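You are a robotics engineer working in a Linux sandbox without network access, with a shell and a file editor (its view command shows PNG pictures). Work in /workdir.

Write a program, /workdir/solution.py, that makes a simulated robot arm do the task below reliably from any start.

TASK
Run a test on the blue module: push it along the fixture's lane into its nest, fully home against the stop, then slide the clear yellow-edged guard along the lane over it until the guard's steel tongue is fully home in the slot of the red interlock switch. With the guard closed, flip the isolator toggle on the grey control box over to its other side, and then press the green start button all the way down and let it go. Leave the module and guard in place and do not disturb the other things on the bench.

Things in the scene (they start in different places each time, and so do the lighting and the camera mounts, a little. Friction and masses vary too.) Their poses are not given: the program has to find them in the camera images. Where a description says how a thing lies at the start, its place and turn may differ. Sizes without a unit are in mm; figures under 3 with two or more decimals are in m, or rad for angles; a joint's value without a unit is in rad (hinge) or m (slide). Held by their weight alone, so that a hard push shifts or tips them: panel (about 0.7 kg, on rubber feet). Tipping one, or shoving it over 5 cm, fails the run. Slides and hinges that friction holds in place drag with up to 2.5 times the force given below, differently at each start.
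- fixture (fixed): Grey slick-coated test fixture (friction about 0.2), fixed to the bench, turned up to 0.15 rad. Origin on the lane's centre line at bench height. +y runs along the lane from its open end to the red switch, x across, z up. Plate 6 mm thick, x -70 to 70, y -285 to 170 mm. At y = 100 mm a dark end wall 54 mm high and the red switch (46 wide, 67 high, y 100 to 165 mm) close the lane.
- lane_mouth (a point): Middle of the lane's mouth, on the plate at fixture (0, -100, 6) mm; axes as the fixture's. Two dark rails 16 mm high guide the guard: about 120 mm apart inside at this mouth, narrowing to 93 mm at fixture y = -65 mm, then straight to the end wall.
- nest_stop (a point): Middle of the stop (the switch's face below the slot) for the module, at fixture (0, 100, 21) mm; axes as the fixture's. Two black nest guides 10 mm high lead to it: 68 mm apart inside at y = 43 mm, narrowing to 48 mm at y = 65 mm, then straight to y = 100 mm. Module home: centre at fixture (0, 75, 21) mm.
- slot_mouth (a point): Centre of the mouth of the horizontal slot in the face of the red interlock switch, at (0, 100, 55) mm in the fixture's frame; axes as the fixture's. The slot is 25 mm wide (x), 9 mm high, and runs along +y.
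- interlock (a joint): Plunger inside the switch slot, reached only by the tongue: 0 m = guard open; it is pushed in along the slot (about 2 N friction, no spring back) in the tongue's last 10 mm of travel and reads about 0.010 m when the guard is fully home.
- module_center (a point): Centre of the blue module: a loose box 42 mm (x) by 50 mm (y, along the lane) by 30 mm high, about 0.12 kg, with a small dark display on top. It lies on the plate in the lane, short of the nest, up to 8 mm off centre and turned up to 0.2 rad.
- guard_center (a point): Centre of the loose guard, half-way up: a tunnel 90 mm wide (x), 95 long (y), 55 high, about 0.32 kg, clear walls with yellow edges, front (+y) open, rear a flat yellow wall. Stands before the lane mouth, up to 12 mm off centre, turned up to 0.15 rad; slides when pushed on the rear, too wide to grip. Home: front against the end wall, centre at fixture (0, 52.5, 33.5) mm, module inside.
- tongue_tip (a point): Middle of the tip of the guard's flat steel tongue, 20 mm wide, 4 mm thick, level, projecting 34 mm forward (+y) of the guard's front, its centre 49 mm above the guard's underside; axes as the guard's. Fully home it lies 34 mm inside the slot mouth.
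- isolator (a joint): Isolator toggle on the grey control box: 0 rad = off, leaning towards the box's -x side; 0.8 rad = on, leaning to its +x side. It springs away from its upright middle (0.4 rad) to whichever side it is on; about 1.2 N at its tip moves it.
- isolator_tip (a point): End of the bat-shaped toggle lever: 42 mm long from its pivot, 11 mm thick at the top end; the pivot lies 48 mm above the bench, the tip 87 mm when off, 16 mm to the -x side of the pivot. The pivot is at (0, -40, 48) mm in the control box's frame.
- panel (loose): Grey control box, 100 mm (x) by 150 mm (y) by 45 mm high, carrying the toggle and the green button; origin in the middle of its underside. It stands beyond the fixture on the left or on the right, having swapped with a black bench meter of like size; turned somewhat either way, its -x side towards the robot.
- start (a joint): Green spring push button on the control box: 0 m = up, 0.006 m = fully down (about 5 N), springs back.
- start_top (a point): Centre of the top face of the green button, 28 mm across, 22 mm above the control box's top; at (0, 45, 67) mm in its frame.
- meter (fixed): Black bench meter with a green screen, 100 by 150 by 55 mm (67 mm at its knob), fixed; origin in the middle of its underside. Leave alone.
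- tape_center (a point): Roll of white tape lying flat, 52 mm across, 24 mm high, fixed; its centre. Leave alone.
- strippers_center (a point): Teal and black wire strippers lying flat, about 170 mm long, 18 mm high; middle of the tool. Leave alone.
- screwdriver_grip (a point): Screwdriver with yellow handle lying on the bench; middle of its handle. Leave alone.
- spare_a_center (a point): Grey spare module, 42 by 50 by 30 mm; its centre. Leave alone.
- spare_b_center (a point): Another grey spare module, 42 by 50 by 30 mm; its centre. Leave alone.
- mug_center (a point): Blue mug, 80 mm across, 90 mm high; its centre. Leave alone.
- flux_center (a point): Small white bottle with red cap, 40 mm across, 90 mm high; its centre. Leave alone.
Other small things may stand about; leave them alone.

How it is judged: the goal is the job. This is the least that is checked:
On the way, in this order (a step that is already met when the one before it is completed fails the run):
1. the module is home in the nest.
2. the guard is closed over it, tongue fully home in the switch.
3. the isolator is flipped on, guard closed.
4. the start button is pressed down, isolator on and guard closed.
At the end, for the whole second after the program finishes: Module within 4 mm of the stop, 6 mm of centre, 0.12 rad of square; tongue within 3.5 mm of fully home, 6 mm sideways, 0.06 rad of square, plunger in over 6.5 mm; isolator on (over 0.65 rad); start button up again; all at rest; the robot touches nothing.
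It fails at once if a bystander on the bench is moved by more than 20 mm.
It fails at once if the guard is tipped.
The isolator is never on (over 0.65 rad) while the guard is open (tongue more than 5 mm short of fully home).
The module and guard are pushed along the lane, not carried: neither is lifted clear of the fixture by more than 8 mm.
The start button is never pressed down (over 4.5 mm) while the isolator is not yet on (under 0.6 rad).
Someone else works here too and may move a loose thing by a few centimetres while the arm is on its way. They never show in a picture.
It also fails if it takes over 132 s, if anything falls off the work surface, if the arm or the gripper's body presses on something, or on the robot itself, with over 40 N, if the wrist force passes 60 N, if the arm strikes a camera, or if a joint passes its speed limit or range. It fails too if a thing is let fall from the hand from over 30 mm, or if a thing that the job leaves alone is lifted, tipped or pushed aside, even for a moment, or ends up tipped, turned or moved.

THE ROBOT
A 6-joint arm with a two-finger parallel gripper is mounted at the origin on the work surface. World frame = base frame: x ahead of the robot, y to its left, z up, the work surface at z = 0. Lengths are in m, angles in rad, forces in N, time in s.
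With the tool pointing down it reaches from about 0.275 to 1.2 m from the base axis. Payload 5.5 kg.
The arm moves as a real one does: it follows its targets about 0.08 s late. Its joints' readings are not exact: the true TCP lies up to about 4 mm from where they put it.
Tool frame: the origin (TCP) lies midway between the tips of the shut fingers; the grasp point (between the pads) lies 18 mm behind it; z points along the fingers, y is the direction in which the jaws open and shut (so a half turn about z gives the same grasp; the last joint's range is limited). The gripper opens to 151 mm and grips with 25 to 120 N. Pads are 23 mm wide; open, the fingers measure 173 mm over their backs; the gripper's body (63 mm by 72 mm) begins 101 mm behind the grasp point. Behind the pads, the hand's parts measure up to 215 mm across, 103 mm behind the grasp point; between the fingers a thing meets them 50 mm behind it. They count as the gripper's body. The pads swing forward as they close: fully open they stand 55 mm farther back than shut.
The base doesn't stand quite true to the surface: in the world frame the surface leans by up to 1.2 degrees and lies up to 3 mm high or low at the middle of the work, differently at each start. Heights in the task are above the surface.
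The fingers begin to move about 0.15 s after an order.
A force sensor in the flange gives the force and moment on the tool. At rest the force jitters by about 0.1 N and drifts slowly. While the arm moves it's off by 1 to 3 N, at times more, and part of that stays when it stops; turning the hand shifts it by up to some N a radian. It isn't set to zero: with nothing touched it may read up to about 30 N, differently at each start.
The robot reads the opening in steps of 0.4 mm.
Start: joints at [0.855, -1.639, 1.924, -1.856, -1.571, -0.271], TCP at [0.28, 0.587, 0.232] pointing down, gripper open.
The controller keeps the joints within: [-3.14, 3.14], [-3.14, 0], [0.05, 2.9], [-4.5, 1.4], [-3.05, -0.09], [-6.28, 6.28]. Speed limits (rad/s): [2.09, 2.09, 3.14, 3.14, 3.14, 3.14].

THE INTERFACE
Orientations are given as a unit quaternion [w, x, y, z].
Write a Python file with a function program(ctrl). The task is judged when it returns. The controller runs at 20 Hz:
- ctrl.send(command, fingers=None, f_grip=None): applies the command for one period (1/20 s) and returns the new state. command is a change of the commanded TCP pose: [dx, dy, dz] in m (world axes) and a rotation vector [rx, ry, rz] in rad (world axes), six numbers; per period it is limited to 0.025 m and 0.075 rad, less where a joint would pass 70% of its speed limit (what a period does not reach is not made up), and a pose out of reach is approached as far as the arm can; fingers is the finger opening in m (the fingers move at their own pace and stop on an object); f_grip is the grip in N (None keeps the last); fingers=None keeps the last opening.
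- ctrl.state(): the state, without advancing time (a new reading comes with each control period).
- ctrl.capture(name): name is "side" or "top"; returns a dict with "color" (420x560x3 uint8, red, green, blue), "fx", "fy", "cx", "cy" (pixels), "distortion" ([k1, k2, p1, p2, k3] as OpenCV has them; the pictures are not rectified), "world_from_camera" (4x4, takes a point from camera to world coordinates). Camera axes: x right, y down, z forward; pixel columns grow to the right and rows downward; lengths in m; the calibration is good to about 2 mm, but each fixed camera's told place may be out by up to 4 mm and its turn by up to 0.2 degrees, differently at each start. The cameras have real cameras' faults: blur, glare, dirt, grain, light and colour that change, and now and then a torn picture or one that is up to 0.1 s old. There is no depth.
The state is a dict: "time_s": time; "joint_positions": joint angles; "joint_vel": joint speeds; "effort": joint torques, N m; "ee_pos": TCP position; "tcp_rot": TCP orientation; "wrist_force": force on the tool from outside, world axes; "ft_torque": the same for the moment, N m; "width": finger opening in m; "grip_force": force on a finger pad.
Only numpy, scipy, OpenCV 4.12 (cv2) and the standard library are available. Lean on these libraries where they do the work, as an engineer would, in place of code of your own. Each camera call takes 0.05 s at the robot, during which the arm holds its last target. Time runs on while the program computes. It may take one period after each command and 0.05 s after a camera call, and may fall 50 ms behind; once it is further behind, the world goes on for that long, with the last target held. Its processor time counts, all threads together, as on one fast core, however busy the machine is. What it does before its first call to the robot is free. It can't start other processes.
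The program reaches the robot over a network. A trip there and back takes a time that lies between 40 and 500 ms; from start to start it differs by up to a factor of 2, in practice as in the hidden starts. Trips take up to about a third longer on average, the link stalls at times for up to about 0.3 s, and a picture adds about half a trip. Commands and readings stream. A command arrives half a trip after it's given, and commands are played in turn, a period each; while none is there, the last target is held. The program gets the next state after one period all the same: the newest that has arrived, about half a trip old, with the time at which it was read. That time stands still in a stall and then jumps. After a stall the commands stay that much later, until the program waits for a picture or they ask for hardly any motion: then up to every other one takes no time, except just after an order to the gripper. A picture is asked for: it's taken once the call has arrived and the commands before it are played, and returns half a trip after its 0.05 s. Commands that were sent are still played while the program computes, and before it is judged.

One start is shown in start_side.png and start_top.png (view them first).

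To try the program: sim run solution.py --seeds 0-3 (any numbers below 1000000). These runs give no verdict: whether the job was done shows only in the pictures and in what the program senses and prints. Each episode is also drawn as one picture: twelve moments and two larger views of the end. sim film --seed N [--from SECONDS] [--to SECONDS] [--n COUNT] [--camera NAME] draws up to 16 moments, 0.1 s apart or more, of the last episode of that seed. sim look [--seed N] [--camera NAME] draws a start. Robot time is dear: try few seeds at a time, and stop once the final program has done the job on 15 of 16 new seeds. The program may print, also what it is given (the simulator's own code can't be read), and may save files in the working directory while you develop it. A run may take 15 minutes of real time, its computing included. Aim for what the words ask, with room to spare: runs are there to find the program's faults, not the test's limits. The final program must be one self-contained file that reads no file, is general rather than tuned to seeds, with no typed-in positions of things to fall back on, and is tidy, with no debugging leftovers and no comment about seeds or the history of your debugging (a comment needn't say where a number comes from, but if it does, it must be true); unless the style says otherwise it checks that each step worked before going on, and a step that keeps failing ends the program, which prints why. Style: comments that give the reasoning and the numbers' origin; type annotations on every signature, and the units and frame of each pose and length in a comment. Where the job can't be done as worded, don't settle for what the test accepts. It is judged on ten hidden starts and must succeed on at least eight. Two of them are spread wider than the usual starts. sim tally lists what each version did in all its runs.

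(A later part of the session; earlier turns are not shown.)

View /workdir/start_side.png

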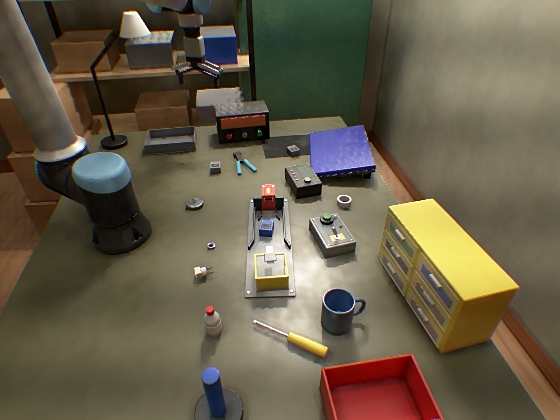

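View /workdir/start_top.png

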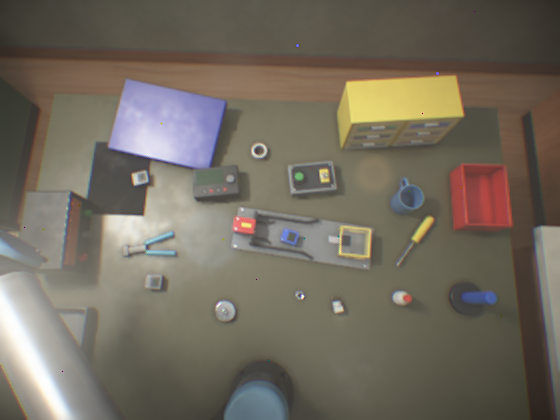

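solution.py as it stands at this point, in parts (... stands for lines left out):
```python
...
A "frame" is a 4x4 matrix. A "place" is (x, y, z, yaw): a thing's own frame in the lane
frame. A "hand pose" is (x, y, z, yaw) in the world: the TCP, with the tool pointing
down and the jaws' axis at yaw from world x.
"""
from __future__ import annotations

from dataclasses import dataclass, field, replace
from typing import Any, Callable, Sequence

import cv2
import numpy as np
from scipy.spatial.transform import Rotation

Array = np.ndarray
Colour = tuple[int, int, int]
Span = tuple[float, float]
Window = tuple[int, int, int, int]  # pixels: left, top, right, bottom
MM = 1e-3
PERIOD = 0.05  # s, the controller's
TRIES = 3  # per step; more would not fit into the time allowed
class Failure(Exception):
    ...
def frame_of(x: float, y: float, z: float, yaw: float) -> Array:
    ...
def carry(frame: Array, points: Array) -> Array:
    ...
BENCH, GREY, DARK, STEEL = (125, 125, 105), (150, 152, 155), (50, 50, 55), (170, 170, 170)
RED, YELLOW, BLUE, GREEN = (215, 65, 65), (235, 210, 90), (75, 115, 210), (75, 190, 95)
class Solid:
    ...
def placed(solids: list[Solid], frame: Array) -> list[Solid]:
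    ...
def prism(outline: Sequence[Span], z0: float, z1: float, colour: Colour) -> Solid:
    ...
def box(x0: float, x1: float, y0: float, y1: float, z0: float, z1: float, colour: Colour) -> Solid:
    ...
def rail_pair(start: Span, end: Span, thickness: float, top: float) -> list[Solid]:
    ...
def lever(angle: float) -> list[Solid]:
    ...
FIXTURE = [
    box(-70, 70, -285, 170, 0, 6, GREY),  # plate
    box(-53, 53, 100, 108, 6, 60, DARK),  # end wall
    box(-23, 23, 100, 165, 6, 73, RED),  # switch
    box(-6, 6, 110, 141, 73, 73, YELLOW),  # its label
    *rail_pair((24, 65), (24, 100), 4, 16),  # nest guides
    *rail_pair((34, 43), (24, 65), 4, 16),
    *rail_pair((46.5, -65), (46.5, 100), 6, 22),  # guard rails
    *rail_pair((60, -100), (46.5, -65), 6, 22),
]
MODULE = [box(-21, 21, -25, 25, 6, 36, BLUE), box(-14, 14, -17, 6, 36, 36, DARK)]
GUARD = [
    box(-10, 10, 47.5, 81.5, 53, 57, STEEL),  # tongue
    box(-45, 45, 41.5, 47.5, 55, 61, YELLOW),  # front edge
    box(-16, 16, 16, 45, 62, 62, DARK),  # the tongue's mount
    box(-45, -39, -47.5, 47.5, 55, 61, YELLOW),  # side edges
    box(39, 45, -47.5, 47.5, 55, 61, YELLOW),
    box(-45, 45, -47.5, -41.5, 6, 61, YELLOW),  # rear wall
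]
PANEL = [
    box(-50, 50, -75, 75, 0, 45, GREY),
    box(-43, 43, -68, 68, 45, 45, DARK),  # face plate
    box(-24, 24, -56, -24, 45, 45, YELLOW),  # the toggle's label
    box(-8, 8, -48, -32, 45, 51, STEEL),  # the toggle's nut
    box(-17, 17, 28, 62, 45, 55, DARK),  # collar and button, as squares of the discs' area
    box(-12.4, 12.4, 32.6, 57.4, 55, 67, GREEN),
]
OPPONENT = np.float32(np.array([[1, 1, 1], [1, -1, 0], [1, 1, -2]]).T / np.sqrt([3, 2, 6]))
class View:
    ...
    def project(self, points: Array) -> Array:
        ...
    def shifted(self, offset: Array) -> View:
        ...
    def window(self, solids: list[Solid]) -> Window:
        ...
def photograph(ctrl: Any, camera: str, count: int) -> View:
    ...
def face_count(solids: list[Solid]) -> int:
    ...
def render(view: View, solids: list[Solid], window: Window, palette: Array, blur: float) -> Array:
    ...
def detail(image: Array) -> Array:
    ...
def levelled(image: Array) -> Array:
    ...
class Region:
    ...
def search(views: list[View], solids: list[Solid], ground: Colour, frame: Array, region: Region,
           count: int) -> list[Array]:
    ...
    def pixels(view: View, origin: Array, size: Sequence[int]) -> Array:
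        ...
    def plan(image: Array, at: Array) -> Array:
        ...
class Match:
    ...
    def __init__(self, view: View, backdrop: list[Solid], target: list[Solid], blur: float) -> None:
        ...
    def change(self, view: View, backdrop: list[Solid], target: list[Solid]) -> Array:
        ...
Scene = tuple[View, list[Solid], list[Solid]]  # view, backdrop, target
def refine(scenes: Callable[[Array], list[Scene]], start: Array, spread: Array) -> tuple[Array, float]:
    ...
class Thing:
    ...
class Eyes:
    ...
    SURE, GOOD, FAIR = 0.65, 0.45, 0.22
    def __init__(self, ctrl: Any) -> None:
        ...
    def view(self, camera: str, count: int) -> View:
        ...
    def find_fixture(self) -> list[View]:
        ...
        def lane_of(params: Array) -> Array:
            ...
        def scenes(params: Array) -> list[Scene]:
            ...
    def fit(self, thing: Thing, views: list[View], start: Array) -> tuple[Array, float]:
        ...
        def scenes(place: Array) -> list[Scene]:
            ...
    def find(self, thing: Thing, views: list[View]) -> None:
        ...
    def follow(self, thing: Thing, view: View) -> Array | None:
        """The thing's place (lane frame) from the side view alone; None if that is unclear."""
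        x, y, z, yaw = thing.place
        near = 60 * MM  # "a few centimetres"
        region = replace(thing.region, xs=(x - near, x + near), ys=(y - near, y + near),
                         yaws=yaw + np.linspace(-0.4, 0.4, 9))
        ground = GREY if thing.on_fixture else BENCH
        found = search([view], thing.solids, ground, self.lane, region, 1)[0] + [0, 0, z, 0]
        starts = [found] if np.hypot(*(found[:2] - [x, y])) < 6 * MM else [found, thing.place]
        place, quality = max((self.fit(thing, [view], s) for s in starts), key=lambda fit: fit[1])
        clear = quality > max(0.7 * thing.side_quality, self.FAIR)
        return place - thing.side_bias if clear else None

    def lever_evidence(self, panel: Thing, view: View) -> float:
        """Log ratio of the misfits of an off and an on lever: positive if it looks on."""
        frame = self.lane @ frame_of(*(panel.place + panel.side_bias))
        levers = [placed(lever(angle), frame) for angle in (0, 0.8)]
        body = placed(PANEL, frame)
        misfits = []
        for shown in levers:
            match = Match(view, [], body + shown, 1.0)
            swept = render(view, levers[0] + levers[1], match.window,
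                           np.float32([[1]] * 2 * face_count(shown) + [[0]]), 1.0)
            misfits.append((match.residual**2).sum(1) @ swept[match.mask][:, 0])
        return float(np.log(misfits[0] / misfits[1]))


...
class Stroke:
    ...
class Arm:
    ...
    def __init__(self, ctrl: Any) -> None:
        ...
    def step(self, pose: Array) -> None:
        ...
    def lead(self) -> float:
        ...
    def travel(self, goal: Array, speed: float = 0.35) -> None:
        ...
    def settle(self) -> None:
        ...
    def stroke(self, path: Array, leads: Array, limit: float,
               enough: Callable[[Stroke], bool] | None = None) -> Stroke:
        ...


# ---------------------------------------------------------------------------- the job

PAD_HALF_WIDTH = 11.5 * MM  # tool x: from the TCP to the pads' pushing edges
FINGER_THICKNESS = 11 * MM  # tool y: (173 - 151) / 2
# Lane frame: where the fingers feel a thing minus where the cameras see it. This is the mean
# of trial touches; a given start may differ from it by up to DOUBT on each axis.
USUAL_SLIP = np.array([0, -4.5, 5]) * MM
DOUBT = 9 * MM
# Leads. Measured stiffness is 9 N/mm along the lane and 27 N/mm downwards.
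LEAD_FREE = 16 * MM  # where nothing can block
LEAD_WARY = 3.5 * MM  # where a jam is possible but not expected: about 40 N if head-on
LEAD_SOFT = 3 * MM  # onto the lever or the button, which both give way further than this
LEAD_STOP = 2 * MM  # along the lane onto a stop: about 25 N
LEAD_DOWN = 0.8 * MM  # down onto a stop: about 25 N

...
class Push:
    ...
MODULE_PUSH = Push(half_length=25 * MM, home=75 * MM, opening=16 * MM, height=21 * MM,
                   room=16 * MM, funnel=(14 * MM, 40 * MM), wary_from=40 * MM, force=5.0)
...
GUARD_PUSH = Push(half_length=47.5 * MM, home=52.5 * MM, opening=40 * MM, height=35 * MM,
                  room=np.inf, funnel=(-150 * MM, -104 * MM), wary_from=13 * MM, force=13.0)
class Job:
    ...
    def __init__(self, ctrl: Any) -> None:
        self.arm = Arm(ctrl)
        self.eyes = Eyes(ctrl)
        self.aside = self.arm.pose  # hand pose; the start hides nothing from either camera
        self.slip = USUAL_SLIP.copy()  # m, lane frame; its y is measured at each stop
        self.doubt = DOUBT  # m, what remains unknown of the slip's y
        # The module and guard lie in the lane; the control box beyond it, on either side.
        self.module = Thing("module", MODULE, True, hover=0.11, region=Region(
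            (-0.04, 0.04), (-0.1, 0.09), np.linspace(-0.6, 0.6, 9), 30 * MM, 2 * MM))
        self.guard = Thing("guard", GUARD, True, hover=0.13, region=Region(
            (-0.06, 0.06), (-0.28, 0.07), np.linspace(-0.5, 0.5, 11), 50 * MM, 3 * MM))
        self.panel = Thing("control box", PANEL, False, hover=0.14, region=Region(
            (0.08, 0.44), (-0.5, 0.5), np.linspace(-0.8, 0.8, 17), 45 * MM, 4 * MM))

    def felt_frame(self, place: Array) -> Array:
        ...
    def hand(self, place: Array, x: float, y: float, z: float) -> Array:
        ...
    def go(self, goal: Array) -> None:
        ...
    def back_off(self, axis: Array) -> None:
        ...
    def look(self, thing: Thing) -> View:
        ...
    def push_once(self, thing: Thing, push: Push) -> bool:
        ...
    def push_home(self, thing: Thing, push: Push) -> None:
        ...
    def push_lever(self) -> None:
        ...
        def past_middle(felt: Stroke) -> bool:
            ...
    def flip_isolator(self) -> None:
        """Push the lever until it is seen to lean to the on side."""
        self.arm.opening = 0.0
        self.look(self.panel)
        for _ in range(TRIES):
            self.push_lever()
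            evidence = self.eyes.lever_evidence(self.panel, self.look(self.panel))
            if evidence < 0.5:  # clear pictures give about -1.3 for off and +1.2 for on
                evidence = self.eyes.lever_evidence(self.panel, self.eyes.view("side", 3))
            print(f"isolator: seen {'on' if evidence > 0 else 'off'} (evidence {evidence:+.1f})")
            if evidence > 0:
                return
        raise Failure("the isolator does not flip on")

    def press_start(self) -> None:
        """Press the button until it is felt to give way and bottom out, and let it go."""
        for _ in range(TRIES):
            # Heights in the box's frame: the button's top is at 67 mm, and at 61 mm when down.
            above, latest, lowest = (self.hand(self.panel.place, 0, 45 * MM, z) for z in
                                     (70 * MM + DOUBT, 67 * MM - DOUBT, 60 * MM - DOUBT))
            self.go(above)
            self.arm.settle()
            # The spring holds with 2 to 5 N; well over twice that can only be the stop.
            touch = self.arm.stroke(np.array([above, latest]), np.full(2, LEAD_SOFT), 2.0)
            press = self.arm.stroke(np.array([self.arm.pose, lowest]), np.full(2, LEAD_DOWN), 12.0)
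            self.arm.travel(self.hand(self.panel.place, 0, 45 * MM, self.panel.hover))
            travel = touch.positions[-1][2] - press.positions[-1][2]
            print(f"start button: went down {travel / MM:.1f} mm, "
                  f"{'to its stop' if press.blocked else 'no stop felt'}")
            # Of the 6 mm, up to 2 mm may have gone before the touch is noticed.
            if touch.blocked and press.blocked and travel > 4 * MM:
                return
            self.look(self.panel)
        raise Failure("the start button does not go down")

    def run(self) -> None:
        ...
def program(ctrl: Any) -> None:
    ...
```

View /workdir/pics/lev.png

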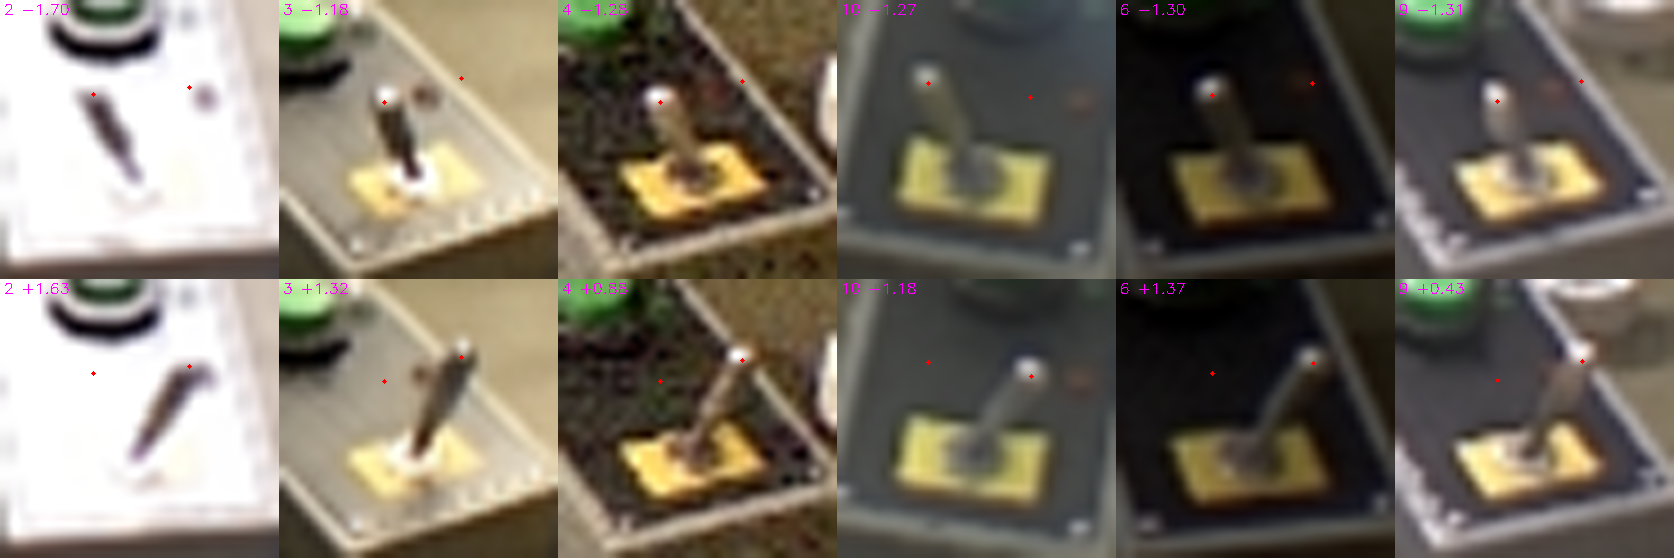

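```bash
cd /workdir; python3 - <<'E'
s=open('solution.py').read()
def rep(a,b):
    global s
    assert s.count(a)==1,a
    s=s.replace(a,b)
rep('''            if evidence < 0.5:  # clear pictures give about -1.3 for off and +1.2 for on
                evidence = self.eyes.lever_evidence(self.panel, self.eyes.view("side", 3))
            print(f"isolator: seen {'on' if evidence > 0 else 'off'} (evidence {evidence:+.1f})")
            if evidence > 0:
                return
''','''            # Measured: off gives -0.9 or less; on gives +0.4 or more, least where the lever is
            # seen against the box's bright rim. Decide midway, on more pictures if in doubt.
            if evidence < 0.4:
                evidence = self.eyes.lever_evidence(self.panel, self.eyes.view("side", 3))
            is_on = evidence > -0.25
            print(f"isolator: seen {'on' if is_on else 'off'} (evidence {evidence:+.1f})")
            if is_on:
                return
''')
rep('''            # The spring holds with 2 to 5 N; well over twice that can only be the stop.
            touch = self.arm.stroke(np.array([above, latest]), np.full(2, LEAD_SOFT), 2.0)''','''            # The spring resists with about 1.5 N at first and 5 N when down, so 12 N can only
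            # be the stop. A touch felt too early merely makes the slow part longer.
            touch = self.arm.stroke(np.array([above, latest]), np.full(2, LEAD_SOFT), 1.4)''')
rep("key=lambda fit: fit[1])","key=itemgetter(1))")
rep("from typing import","from operator import itemgetter\nfrom typing import")
rep("positive if it looks on.","the higher, the more it looks on.")
rep("Log ratio of the misfits of an off and an on lever:","Log ratio of an off and an on lever's misfits:")
open('solution.py','w').write(s)
E
sim run solution.py --seeds 100-103
```

```text
seed 100: ran (67.9 s, 0.93 s of it while the program computed)
  peaks (forces smoothed over 0.04 s; joint_speed as a share of its limit): {'wrist_N': 21.07, 'joint_speed': 0.4}
  printed:
    module: stop felt +5.1 mm from home; seen -2.3 mm along, +0.5 mm across, turned -0.023 rad
    guard: stop felt -0.2 mm from home; seen -2.0 mm along, +0.9 mm across, turned +0.008 rad
    isolator: seen on (evidence +1.1)
    start button: went down 6.0 mm, to its stop
    done
seed 101: ran (74.88 s, 0.95 s of it while the program computed)
  peaks (forces smoothed over 0.04 s; joint_speed as a share of its limit): {'wrist_N': 20.67, 'joint_speed': 0.36}
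  printed:
    module: stop felt -0.1 mm from home; seen -1.6 mm along, -0.6 mm across, turned +0.007 rad
    guard: stop felt -0.3 mm from home; seen +0.5 mm along, +1.1 mm across, turned -0.010 rad
    isolator: seen on (evidence +1.5)
    start button: went down 6.0 mm, to its stop
    done
seed 102: ran (65.4 s, 0.72 s of it while the program computed)
  peaks (forces smoothed over 0.04 s; joint_speed as a share of its limit): {'wrist_N': 20.68, 'joint_speed': 0.38}
  printed:
    module: stop felt -0.9 mm from home; seen -1.5 mm along, -0.0 mm across, turned -0.012 rad
    guard: stop felt -0.5 mm from home; seen -1.8 mm along, -1.1 mm across, turned -0.009 rad
    isolator: seen on (evidence +1.2)
    start button: went down 5.6 mm, to its stop
    done
seed 103: ran (66.78 s, 1.22 s of it while the program computed)
  peaks (forces smoothed over 0.04 s; joint_speed as a share of its limit): {'wrist_N': 17.76, 'joint_speed': 0.42}
  printed:
    module: stop felt -7.7 mm from home; seen -0.5 mm along, -0.3 mm across, turned -0.023 rad
    guard: stop felt -0.1 mm from home; seen -0.4 mm along, +0.6 mm across, turned -0.013 rad
    isolator: seen on (evidence +1.3)
    start button: went down 6.2 mm, to its stop
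    done
seed 100 drawn, picture: /workdir/pics/film_29_100.png
seed 101 drawn, picture: /workdir/pics/film_29_101.png
seed 102 drawn, picture: /workdir/pics/film_29_102.png
seed 103 drawn, picture: /workdir/pics/film_29_103.png
4 run
```

View /workdir/pics/film_29_103.png

```bash
cd /workdir; python3 - <<'E'
s=open('solution.py').read()
def rep(a,b):
    global s
    assert s.count(a)==1,a
    s=s.replace(a,b)
rep('''# of trial touches; a given start may differ from it by up to DOUBT on each axis.
USUAL_SLIP = np.array([0, -4.5, 5]) * MM
DOUBT = 9 * MM
''','''# of trial touches. They scattered by up to 8 mm along the lane, where the side camera's slant
# adds to the error, and by less across it and in height; the doubts leave room beyond that.
USUAL_SLIP = np.array([0, -4.5, 5]) * MM
DOUBT_ALONG = 13 * MM
DOUBT = 9 * MM
''')
rep("self.doubt = DOUBT  #","self.doubt = DOUBT_ALONG  #")
open('solution.py','w').write(s)
E
cat solution.py | sed -n '285,500p'; awk 'length>110' solution.py
```

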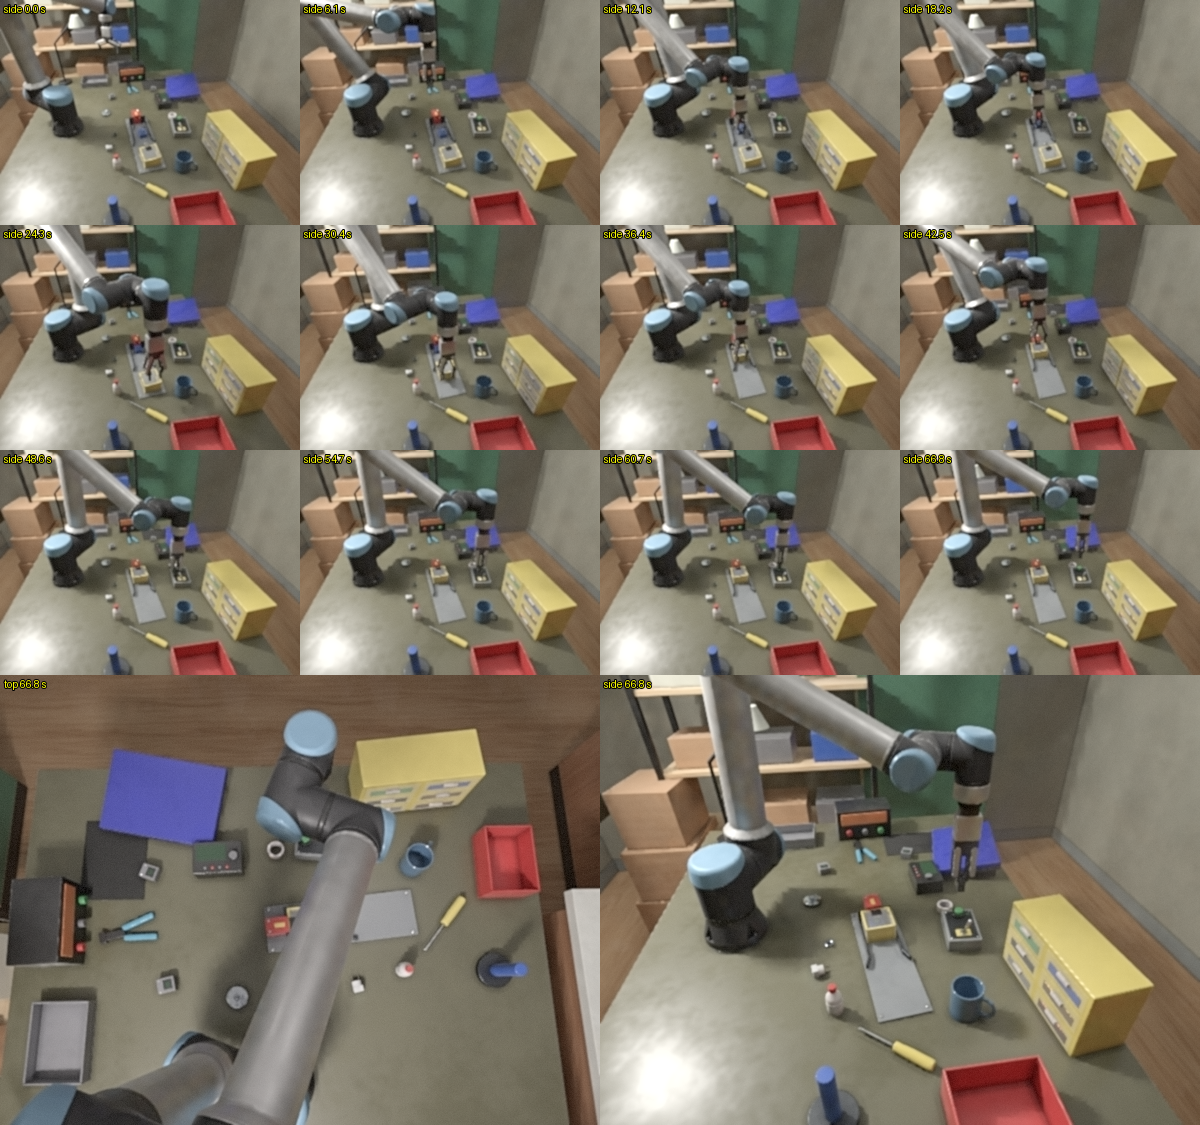

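```text
        self.mask = cv2.dilate(cover[..., face_count(backdrop):-1].sum(2), np.ones((5, 5))) > 0.3
        used = np.flatnonzero(cover.sum((0, 1)) > 0.5)
        self.basis = detail(cover[..., used].copy())[self.mask].astype(float)
        # The pictures are already about 0.87 pixels soft; add what is missing to blur.
        soft = cv2.GaussianBlur(view.image[top:bottom, left:right], (0, 0), np.sqrt(blur**2 - 0.75))
        seen = detail(soft)[self.mask]
        # Reweighted least squares: what the model lacks (shadows, dirt, fingers) counts little.
        weight = np.ones(len(seen))
        for _ in range(3):
            weighted = self.basis.T * weight
            self.solver = np.linalg.solve(weighted @ self.basis + 0.02 * np.eye(len(used)), weighted)
            self.residual = seen - self.basis @ (self.solver @ seen)
            noise = 1.48 * np.median(np.abs(self.residual), 0) + 1
            weight = 1 / (1 + ((self.residual / noise) ** 2).sum(1) / 12)
        # Blur and model error tie neighbouring pixels together: count 20 as one reading.
        self.scale = np.sqrt(weight / 20)[:, None] / noise
        self.quality = float(1 - (self.residual**2).sum() / (seen**2).sum())  # share explained
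        self.palette = np.zeros((cover.shape[2], 3), np.float32)
        self.palette[used] = self.solver @ seen
        self.drawn = cover @ self.palette

    def change(self, view: View, backdrop: list[Solid], target: list[Solid]) -> Array:
        """What a slightly moved scene changes in the picture that no recolouring could."""
        drawn = render(view, backdrop + target, self.window, self.palette, self.blur)
        change = detail(drawn - self.drawn)[self.mask]
        return ((change - self.basis @ (self.solver @ change)) * self.scale).ravel()


Scene = tuple[View, list[Solid], list[Solid]]  # view, backdrop, target


def refine(scenes: Callable[[Array], list[Scene]], start: Array, spread: Array) -> tuple[Array, float]:
    """Gauss-Newton fit of parameters (m or rad) believed to lie within spread of start.

    Returns them and the best view's quality, since glare may spoil the other view.
    """
    nudge = 1e-4  # m or rad: far below a pixel, far above rounding
    params = start.copy()
    for blur in (1.5, 1.5, 1.0, 1.0, 1.0, 1.0):  # pixels; soft at first to pull in from afar
        matches = [Match(*scene, blur) for scene in scenes(params)]
        residual = np.concatenate([(m.residual * m.scale).ravel() for m in matches])
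        slopes = np.array([np.concatenate([m.change(*s) for m, s in zip(matches, scenes(params + d))])
                           for d in nudge * np.eye(len(params))]) / nudge
        params += np.linalg.solve(slopes @ slopes.T + np.diag(spread**-2),
                                  slopes @ residual + (start - params) / spread**2)
    return params, max(m.quality for m in matches)


@dataclass
class Thing:
    """A loose thing: its model, where to search for it (lane frame), and where it was seen."""

    name: str
    solids: list[Solid]
    on_fixture: bool
    region: Region
    hover: float  # m above the bench: fingertips above it here don't hide it from the side
    place: Array = field(default_factory=lambda: np.zeros(4))  # lane frame
    side_bias: Array = field(default_factory=lambda: np.zeros(4))  # side-only place minus place
    side_quality: float = 0.0  # of the side-only fit when both cameras were free


class Eyes:
    """Finds the fixture once, then the loose things relative to it."""

    # In the better view, right fits of a loose thing explain 0.7 to 0.9 of the detail and
    # wrong ones mostly under 0.45. The fixture, with unmodelled things on it, gets 0.3 to 0.5.
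    SURE, GOOD, FAIR = 0.65, 0.45, 0.22

    def __init__(self, ctrl: Any) -> None:
        self.ctrl = ctrl
        self.offsets = {"side": np.zeros(3), "top": np.zeros(3)}  # m, world: camera corrections
        self.lane = np.eye(4)  # the lane frame in the world

    def view(self, camera: str, count: int) -> View:
        """A new view from the camera's corrected place."""
        return photograph(self.ctrl, camera, count).shifted(self.offsets[camera])

    def find_fixture(self) -> list[View]:
        """Set the lane frame and the camera corrections; return the corrected views."""
        def lane_of(params: Array) -> Array:
            """Lane frame from a world place and the bench's lean about world x and y."""
            lane = frame_of(*params[:4])
            lane[:3, :3] = Rotation.from_rotvec([*params[4:6], 0]).as_matrix() @ lane[:3, :3]
            return lane

        def scenes(params: Array) -> list[Scene]:
            """The fixture in each view; the last six parameters are the cameras' offsets."""
            model = placed(FIXTURE, lane_of(params))
            return [(v.shifted(o), [], model) for v, o in zip(views, params[6:].reshape(2, 3))]

        # The bench ahead of the robot (world), and twice the turn that the task gives.
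        region = Region((0.25, 0.75), (-0.4, 0.4), np.linspace(-0.3, 0.3, 13), 20 * MM, 4 * MM)
        # Place, lean and camera errors; a told camera is out by 4 mm plus 0.2 degrees at most.
        spread = np.array([0.05, 0.05, 2.5 * MM, 0.3, 0.01, 0.01] + [3 * MM] * 6)
        for _ in range(TRIES):
            views = [photograph(self.ctrl, camera, 3) for camera in self.offsets]
            for start in search(views, FIXTURE, BENCH, np.eye(4), region, 2):
                params, quality = refine(scenes, np.r_[start, np.zeros(8)], spread)
                if quality > self.FAIR:
                    self.lane = lane_of(params)
                    self.offsets = dict(zip(self.offsets, params[6:].reshape(2, 3)))
                    return [view for view, _, _ in scenes(params)]
        raise Failure("the fixture is not to be seen")

    def fit(self, thing: Thing, views: list[View], start: Array) -> tuple[Array, float]:
        """The thing's place (lane frame) near start, and the fit's quality."""
        backdrop = placed(FIXTURE, self.lane) if thing.on_fixture else []

        def scenes(place: Array) -> list[Scene]:
            """The thing at place in each view."""
            model = placed(thing.solids, self.lane @ frame_of(*place))
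            return [(view, backdrop, model) for view in views]

        # Height is free only off the fixture, where the lean tells, and only in stereo.
        rise = 3 * MM if len(views) > 1 and not thing.on_fixture else 1e-6
        return refine(scenes, start, np.array([0.02, 0.02, rise, 0.3]))

    def find(self, thing: Thing, views: list[View]) -> None:
        """Find the thing anywhere in its region, in unobstructed side and top views."""
        ground = GREY if thing.on_fixture else BENCH
        best = self.GOOD
        for start in search(views, thing.solids, ground, self.lane, thing.region, 4):
            place, quality = self.fit(thing, views, start)
            if quality > best:
                thing.place, best = place, quality
            if quality > self.SURE:
                break
        if best <= self.GOOD:
            raise Failure(f"the {thing.name} is not to be seen")
        side_place, thing.side_quality = self.fit(thing, views[:1], thing.place)
        thing.side_bias = side_place - thing.place

    def follow(self, thing: Thing, view: View) -> Array | None:
        """The thing's place (lane frame) from the side view alone; None if that is unclear."""
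        x, y, z, yaw = thing.place
        near = 60 * MM  # "a few centimetres"
        region = replace(thing.region, xs=(x - near, x + near), ys=(y - near, y + near),
                         yaws=yaw + np.linspace(-0.4, 0.4, 9))
        ground = GREY if thing.on_fixture else BENCH
        found = search([view], thing.solids, ground, self.lane, region, 1)[0] + [0, 0, z, 0]
        starts = [found] if np.hypot(*(found[:2] - [x, y])) < 6 * MM else [found, thing.place]
        place, quality = max((self.fit(thing, [view], s) for s in starts), key=itemgetter(1))
        clear = quality > max(0.7 * thing.side_quality, self.FAIR)
        return place - thing.side_bias if clear else None

    def lever_evidence(self, panel: Thing, view: View) -> float:
        """Log ratio of an off and an on lever's misfits: the higher, the more it looks on."""
        frame = self.lane @ frame_of(*(panel.place + panel.side_bias))
        levers = [placed(lever(angle), frame) for angle in (0, 0.8)]
        body = placed(PANEL, frame)
        misfits = []
        for shown in levers:
            match = Match(view, [], body + shown, 1.0)
            swept = render(view, levers[0] + levers[1], match.window,
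                           np.float32([[1]] * 2 * face_count(shown) + [[0]]), 1.0)
            misfits.append((match.residual**2).sum(1) @ swept[match.mask][:, 0])
        return float(np.log(misfits[0] / misfits[1]))


# ---------------------------------------------------------------------------- moving

@dataclass
class Stroke:
    """What a guarded stroke felt, one row per period."""

    positions: Array  # TCP, m, world
    forces: Array  # N, world, less the reading at rest
    blocked: bool


class Arm:
    """Moves the downward-pointing hand and keeps track of the commanded pose."""

    def __init__(self, ctrl: Any) -> None:
        self.ctrl = ctrl
        self.state = ctrl.state()
        jaws = Rotation.from_quat(np.roll(self.state["tcp_rot"], -1)).as_matrix()[:, 1]
        self.pose = np.r_[self.state["ee_pos"], np.arctan2(jaws[1], jaws[0])]  # hand pose
        self.opening: float | None = None  # m
        self.lag = 0.8  # s from a command to its reading; the slowest link's until measured
        self.rest_force = np.zeros(3)  # N, world

    def step(self, pose: Array) -> None:
        """Command a hand pose for one period."""
        change = pose - self.pose
        self.state = self.ctrl.send([*change[:3], 0.0, 0.0, change[3]], fingers=self.opening)
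        self.pose = pose

    def lead(self) -> float:
        """How far (m) the command is ahead of the last reported position."""
        return float(np.linalg.norm(self.pose[:3] - self.state["ee_pos"]))

    def travel(self, goal: Array, speed: float = 0.35) -> None:
        """Move smoothly through free air to a hand pose; speed is the peak, in m/s."""
        start = self.pose
        length = np.linalg.norm(goal[:3] - start[:3])
        # Smoothstep peaks at 1.5 times its mean speed and accelerates at 6 L / T^2, here
        # held to 1.5 m/s^2; turning is held to 1 rad/s. All are well within the limits.
        duration = max(1.5 * length / speed, 2 * np.sqrt(length), 1.5 * abs(goal[3] - start[3]))
        shares = np.linspace(0, 1, int(duration / PERIOD) + 3)
        shares = shares**2 * (3 - 2 * shares)
        lags = []
        for k in range(1, len(shares)):
            self.step(start + shares[k] * (goal - start))
            done = (self.state["ee_pos"] - start[:3]) @ (goal - start)[:3] / (length**2 + 1e-12)
            if length > 0.1 and 0.05 < done < 0.95:
                lags.append((k - np.interp(done, shares, np.arange(len(shares)))) * PERIOD)
        if len(lags) >= 5:
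            self.lag = float(np.clip(np.median(lags), 0.25, 0.9))

    def settle(self) -> None:
        """Wait until hand and fingers are seen to have arrived, then zero the force."""
        for _ in range(int(4 / PERIOD)):
            self.step(self.pose)
            if self.lead() < 0.15 * MM and abs(self.state["width"] - self.opening) < 1.5 * MM:
```

```bash
cd /workdir; sed -i 's/# The pictures are already about 0.87 pixels soft; add what is missing to blur./# Take the lens to blur by a little under a pixel, and add the rest./; s/# Height is free only off the fixture, where the lean tells, and only in stereo./# Height is free only off the fixture, where an error in the lean adds up, and in stereo./' solution.py; sim run solution.py --seeds 200-207 | grep -v drawn
```

```text
seed 200: ran (84.62 s, 1.16 s of it while the program computed)
  peaks (forces smoothed over 0.04 s; joint_speed as a share of its limit): {'wrist_N': 19.37, 'joint_speed': 0.39}
  printed:
    module: stop felt +1.4 mm from home; seen -0.9 mm along, +1.0 mm across, turned +0.000 rad
    guard: stop felt -0.1 mm from home; seen +0.3 mm along, +0.5 mm across, turned -0.009 rad
    isolator: seen on (evidence +0.6)
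    start button: went down 6.2 mm, to its stop
    done
seed 201: ran (81.47 s, 1.02 s of it while the program computed)
  peaks (forces smoothed over 0.04 s; joint_speed as a share of its limit): {'wrist_N': 20.45, 'joint_speed': 0.36}
  printed:
    module: stop felt -3.3 mm from home; seen -2.0 mm along, +0.3 mm across, turned -0.017 rad
    guard: stop felt -0.4 mm from home; seen -1.1 mm along, +1.3 mm across, turned -0.003 rad
    isolator: seen on (evidence +1.3)
    start button: went down 6.1 mm, to its stop
    done
seed 202: ran (68.43 s, 1.0 s of it while the program computed)
  peaks (forces smoothed over 0.04 s; joint_speed as a share of its limit): {'wrist_N': 19.03, 'joint_speed': 0.39}
  printed:
    module: stop felt +1.4 mm from home; seen +0.0 mm along, +0.8 mm across, turned -0.071 rad
    guard: stop felt -0.3 mm from home; seen -0.5 mm along, +1.9 mm across, turned -0.012 rad
    isolator: seen on (evidence +0.7)
    start button: went down 6.0 mm, to its stop
    done
seed 203: ran (82.29 s, 1.4 s of it while the program computed)
  peaks (forces smoothed over 0.04 s; joint_speed as a share of its limit): {'wrist_N': 20.34, 'joint_speed': 0.37}
  printed:
    module: stop felt -5.3 mm from home; seen -1.6 mm along, +0.5 mm across, turned -0.008 rad
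    guard: stop felt +0.1 mm from home; seen +0.3 mm along, +0.7 mm across, turned -0.005 rad
    isolator: seen on (evidence +1.1)
    start button: went down 6.1 mm, to its stop
    done
seed 204: ran (81.48 s, 1.23 s of it while the program computed)
  peaks (forces smoothed over 0.04 s; joint_speed as a share of its limit): {'wrist_N': 23.37, 'joint_speed': 0.35}
  printed:
    module: stop felt +3.8 mm from home; seen -0.7 mm along, +1.9 mm across, turned -0.044 rad
    guard: stop felt -0.3 mm from home; seen +0.6 mm along, -0.6 mm across, turned -0.012 rad
    isolator: seen on (evidence +1.1)
    start button: went down 6.1 mm, to its stop
    done
seed 205: ran (74.31 s, 1.27 s of it while the program computed)
  peaks (forces smoothed over 0.04 s; joint_speed as a share of its limit): {'wrist_N': 19.32, 'joint_speed': 0.38}
  printed:
    module: stop felt -2.0 mm from home; seen -0.8 mm along, -0.2 mm across, turned -0.020 rad
    guard: stop felt -0.2 mm from home; seen -0.9 mm along, +0.5 mm across, turned -0.012 rad
    isolator: seen on (evidence +0.9)
    start button: went down 5.7 mm, to its stop
    done
seed 206: ran (90.19 s, 1.13 s of it while the program computed)
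  peaks (forces smoothed over 0.04 s; joint_speed as a share of its limit): {'wrist_N': 22.35, 'joint_speed': 0.36}
  printed:
    module: stop felt -0.2 mm from home; seen -1.1 mm along, +0.6 mm across, turned -0.003 rad
    guard: stop felt -0.1 mm from home; seen -0.1 mm along, +1.8 mm across, turned -0.011 rad
    isolator: seen on (evidence +1.2)
    start button: went down 6.2 mm, to its stop
    done
seed 207: ran (75.23 s, 1.84 s of it while the program computed)
  peaks (forces smoothed over 0.04 s; joint_speed as a share of its limit): {'wrist_N': 21.28, 'joint_speed': 0.42}
  printed:
    module: stop felt -1.1 mm from home; seen -2.0 mm along, +0.0 mm across, turned +0.017 rad
    guard: stop felt -0.1 mm from home; seen -1.2 mm along, +0.2 mm across, turned -0.009 rad
    isolator: seen on (evidence +0.6)
    start button: went down 6.0 mm, to its stop
    done
8 run
```

```bash
cd /workdir; sim run solution.py --seeds 208-215 | grep -v drawn; sim tally; python3 - <<'E'
import glob,cv2,numpy as np
t=[]
for s in range(200,216):
    im=cv2.imread(sorted(glob.glob(f'pics/film_*_{s}.png'))[-1])[675:,600:][170:400,170:450]
    im=cv2.resize(im,None,fx=1.7,fy=1.7,interpolation=cv2.INTER_CUBIC); cv2.putText(im,str(s),(4,20),0,.7,(255,0,255),2); t.append(im)
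cv2.imwrite('pics/ends.png',np.vstack([np.hstack(t[i*4:i*4+4]) for i in range(4)]))
E
```

View /workdir/pics/ends.png

```text
seed 208: ran (91.8 s, 1.05 s of it while the program computed)
  peaks (forces smoothed over 0.04 s; joint_speed as a share of its limit): {'wrist_N': 21.95, 'joint_speed': 0.39}
  printed:
    module: stop felt -1.0 mm from home; seen -1.5 mm along, +1.1 mm across, turned -0.033 rad
    guard: stop felt -164.8 mm from home; seen -162.9 mm along, +0.9 mm across, turned -0.006 rad
    guard: stop felt -0.3 mm from home; seen -0.0 mm along, +0.8 mm across, turned -0.006 rad
    isolator: seen on (evidence +1.2)
    start button: went down 6.0 mm, to its stop
    done
seed 209: ran (74.03 s, 0.97 s of it while the program computed)
  peaks (forces smoothed over 0.04 s; joint_speed as a share of its limit): {'wrist_N': 21.12, 'joint_speed': 0.36}
  printed:
    module: stop felt +3.1 mm from home; seen -1.8 mm along, +1.3 mm across, turned -0.038 rad
    guard: stop felt -0.2 mm from home; seen -1.9 mm along, +1.0 mm across, turned -0.016 rad
    isolator: seen on (evidence +1.2)
    start button: went down 6.1 mm, to its stop
    done
seed 210: ran (69.85 s, 1.02 s of it while the program computed)
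  peaks (forces smoothed over 0.04 s; joint_speed as a share of its limit): {'wrist_N': 20.2, 'joint_speed': 0.4}
  printed:
    module: stop felt +3.6 mm from home; seen -1.6 mm along, -1.5 mm across, turned +0.018 rad
    guard: stop felt -0.1 mm from home; seen -0.6 mm along, -0.1 mm across, turned -0.013 rad
    isolator: seen on (evidence +0.8)
    start button: went down 5.6 mm, to its stop
    done
seed 211: ran (70.02 s, 1.18 s of it while the program computed)
  peaks (forces smoothed over 0.04 s; joint_speed as a share of its limit): {'wrist_N': 20.53, 'joint_speed': 0.42}
  printed:
    module: stop felt +0.4 mm from home; seen -0.9 mm along, +0.4 mm across, turned -0.047 rad
    guard: stop felt -0.3 mm from home; seen -0.3 mm along, -0.7 mm across, turned -0.019 rad
    isolator: seen on (evidence +1.1)
    start button: went down 6.0 mm, to its stop
    done
seed 212: ran (89.68 s, 1.09 s of it while the program computed)
  peaks (forces smoothed over 0.04 s; joint_speed as a share of its limit): {'wrist_N': 21.98, 'joint_speed': 0.37}
  printed:
    module: stop felt +4.1 mm from home; seen -1.2 mm along, -0.7 mm across, turned +0.039 rad
    guard: stop felt -0.2 mm from home; seen -2.6 mm along, +0.6 mm across, turned -0.020 rad
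    isolator: seen on (evidence +1.2)
    start button: went down 6.1 mm, to its stop
    done
seed 213: ran (73.43 s, 1.0 s of it while the program computed)
  peaks (forces smoothed over 0.04 s; joint_speed as a share of its limit): {'wrist_N': 21.87, 'joint_speed': 0.38}
  printed:
    module: stop felt -0.9 mm from home; seen -2.0 mm along, -0.6 mm across, turned +0.011 rad
    guard: stop felt -0.1 mm from home; seen -1.0 mm along, +0.5 mm across, turned +0.000 rad
    isolator: seen on (evidence +0.5)
    start button: went down 6.1 mm, to its stop
    done
seed 214: ran (87.23 s, 0.95 s of it while the program computed)
  peaks (forces smoothed over 0.04 s; joint_speed as a share of its limit): {'wrist_N': 23.13, 'joint_speed': 0.37}
  printed:
    module: stop felt +2.0 mm from home; seen -0.7 mm along, -0.7 mm across, turned +0.030 rad
    guard: stop felt -0.2 mm from home; seen +1.2 mm along, +0.6 mm across, turned -0.004 rad
    isolator: seen on (evidence +1.4)
    start button: went down 6.3 mm, to its stop
    done
seed 215: ran (75.25 s, 0.87 s of it while the program computed)
  peaks (forces smoothed over 0.04 s; joint_speed as a share of its limit): {'wrist_N': 18.0, 'joint_speed': 0.39}
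  printed:
    module: stop felt -2.1 mm from home; seen -1.2 mm along, -0.2 mm across, turned -0.017 rad
    guard: stop felt -0.1 mm from home; seen -0.4 mm along, +0.5 mm across, turned -0.011 rad
    isolator: seen on (evidence +1.4)
    start button: went down 6.0 mm, to its stop
    done
8 run
version 1, grab.py: 1 runs, on seeds 0; peak wrist force 0 N, highest fall 0 mm, largest shift of a thing to be left alone 0 mm
version 2, grab.py: 15 runs, on seeds 1-15; peak wrist force 0 N, highest fall 0 mm, largest shift of a thing to be left alone 0 mm
version 3, exp1.py: 1 runs, on seeds 0; peak wrist force 60 N, highest fall 0 mm, largest shift of a thing to be left alone 0 mm
version 4, exp1.py: 1 runs, on seeds 0; peak wrist force 13 N, highest fall 0 mm, largest shift of a thing to be left alone 0 mm
version 5, dev.py: 1 runs, on seeds 1; peak wrist force 22 N, highest fall 0 mm, largest shift of a thing to be left alone 0 mm
version 6, dev.py: 4 runs, on seeds 2-4,10; peak wrist force 23 N, highest fall 0 mm, largest shift of a thing to be left alone 0 mm
version 7, dev.py: 2 runs, on seeds 6,9; peak wrist force 22 N, highest fall 0 mm, largest shift of a thing to be left alone 0 mm
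version 8, solution.py: 4 runs, on seeds 100-103; peak wrist force 21 N, highest fall 0 mm, largest shift of a thing to be left alone 0 mm
version 9, solution.py as it stands: 16 runs, on seeds 200-215; peak wrist force 23 N, highest fall 0 mm, largest shift of a thing to be left alone 0 mm
```

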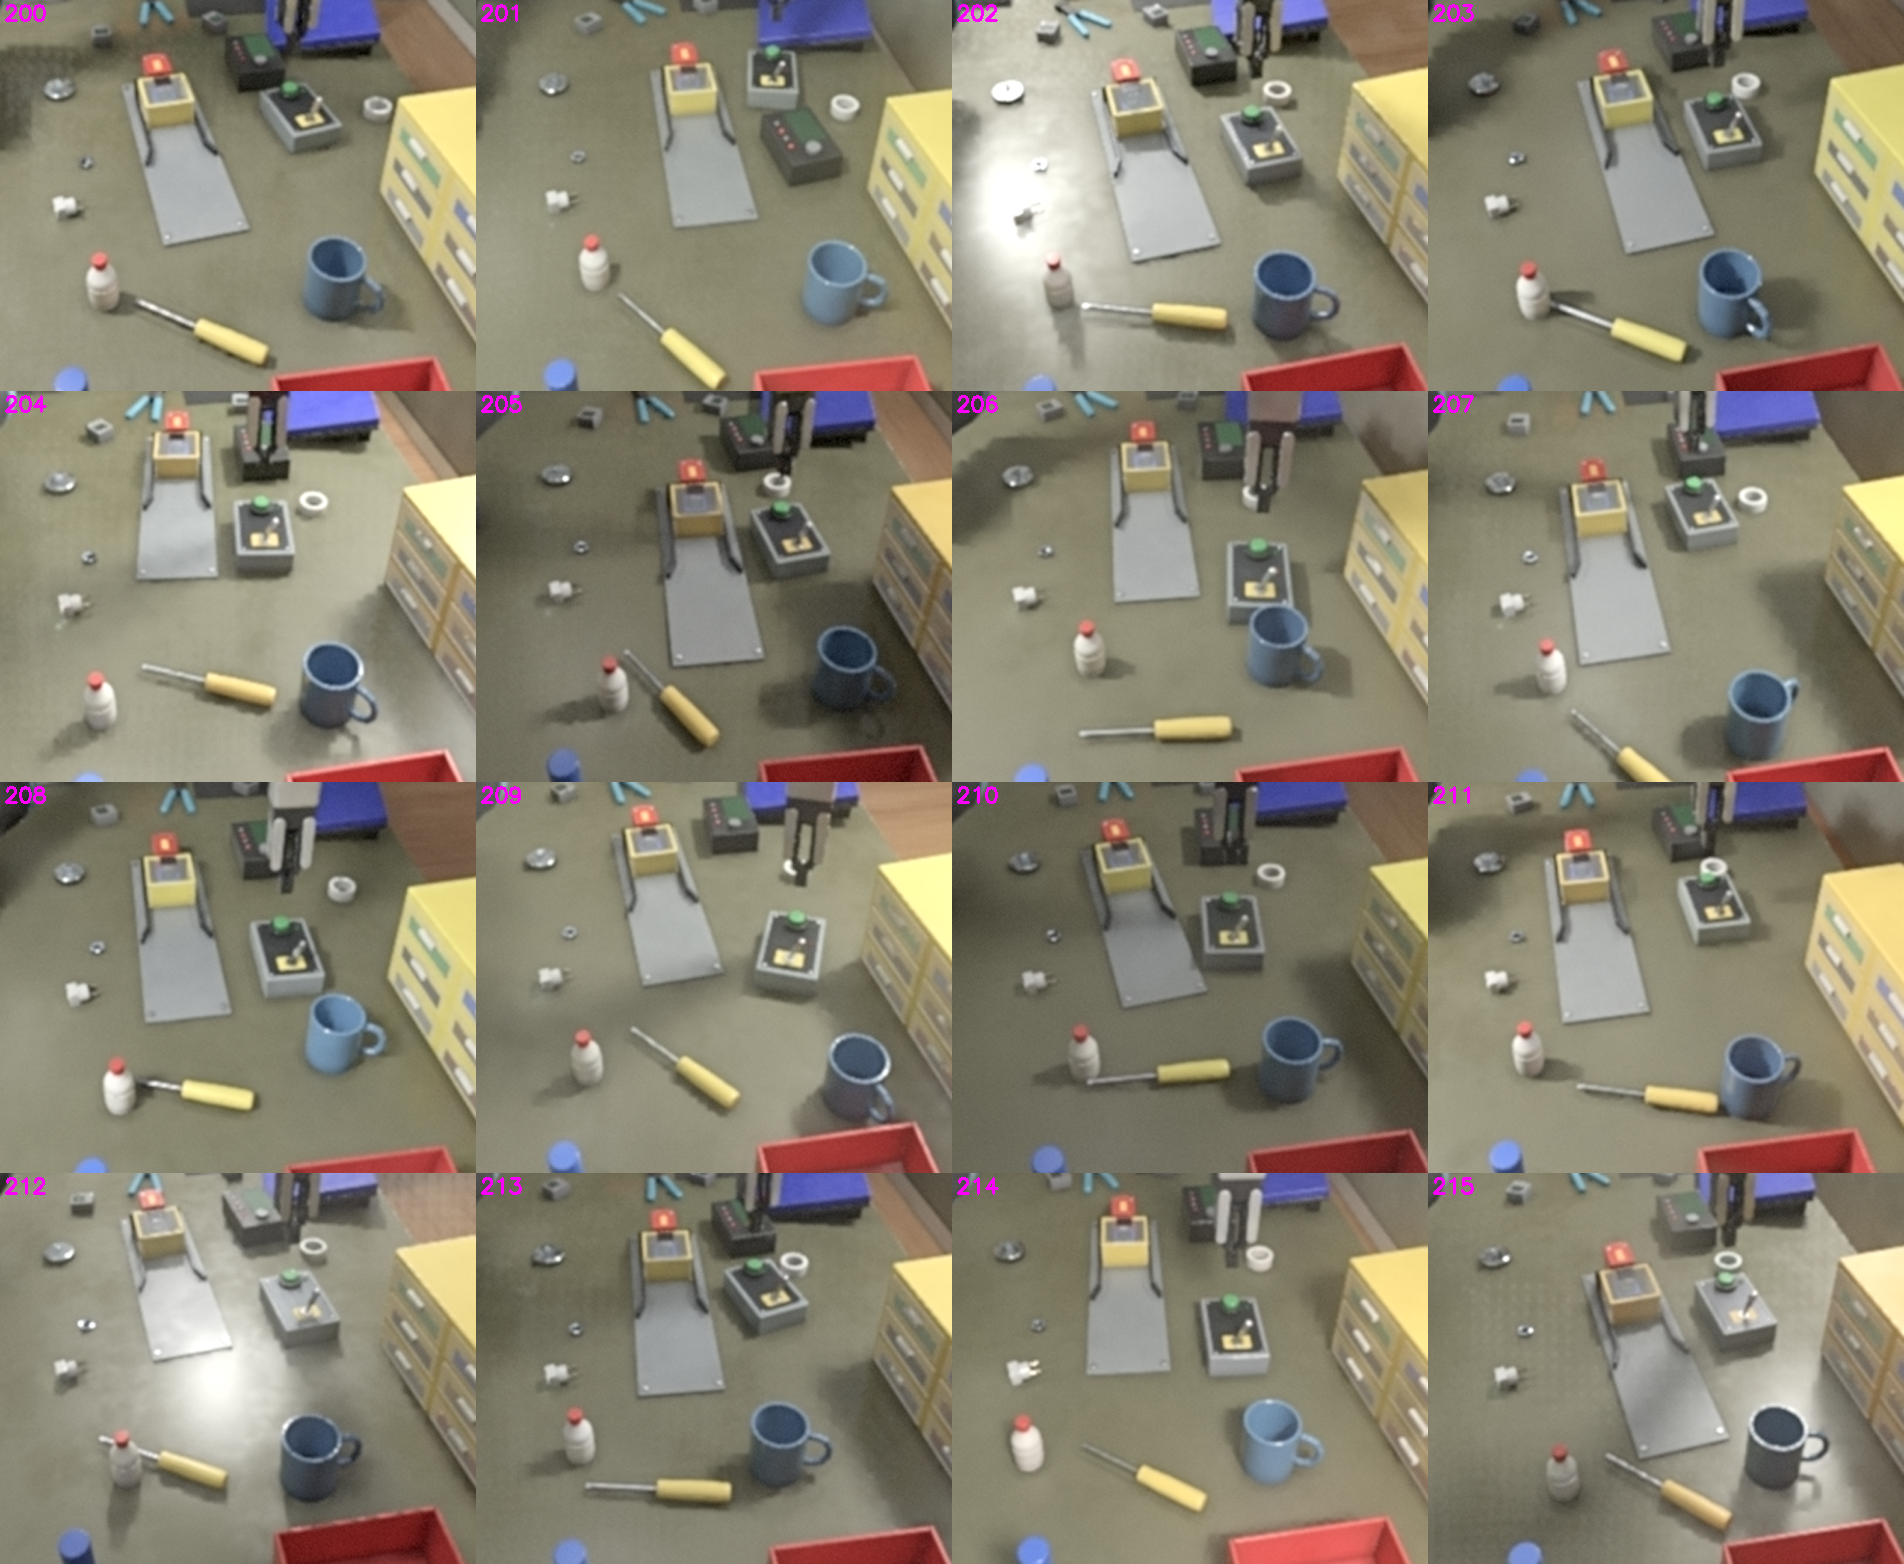

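```bash
cd /workdir; p=$(sim film --seed 208 --from 36 --to 46 --n 12 --camera side | sed 's/picture: //'); cp $p pics/jam.png; grep -n -i -E "seed|debug|pickle|open\(" solution.py; python3 -c "
import ast
for n in ast.walk(ast.parse(open('solution.py').read())):
    if isinstance(n,ast.FunctionDef) and (n.returns is None or any(a.annotation is None and a.arg!='self' for a in n.args.args)): print('unannotated',n.name)"; wc -l solution.py
```

View /workdir/pics/jam.png

```text
766 solution.py
```

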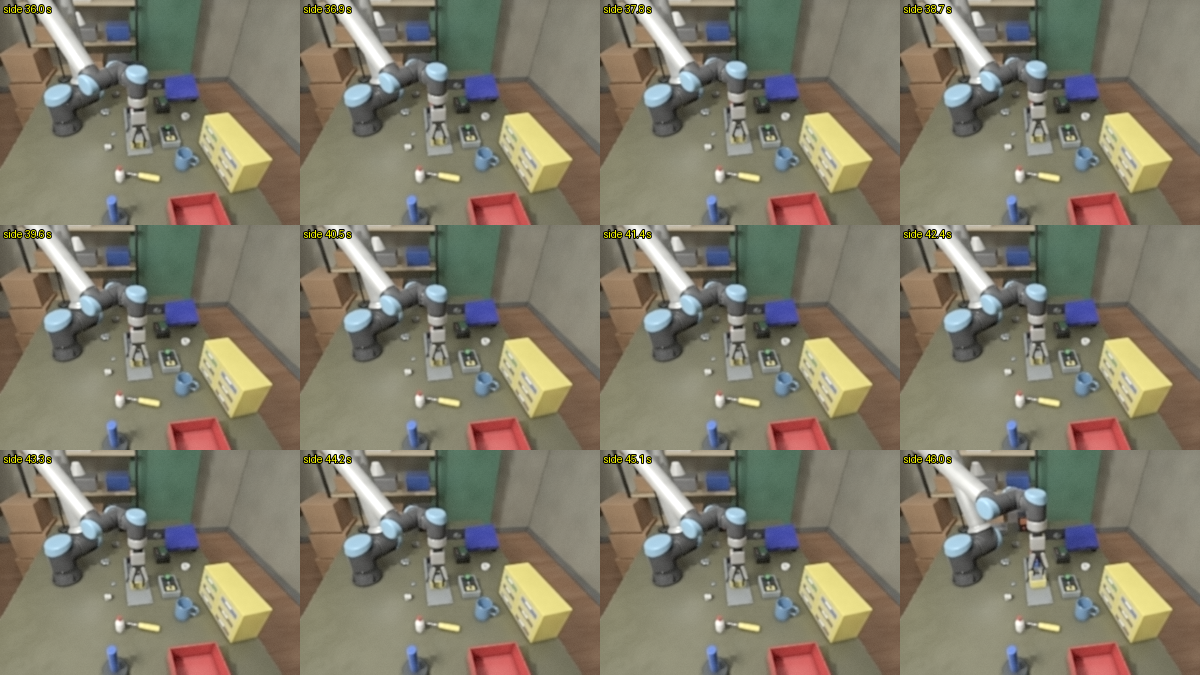

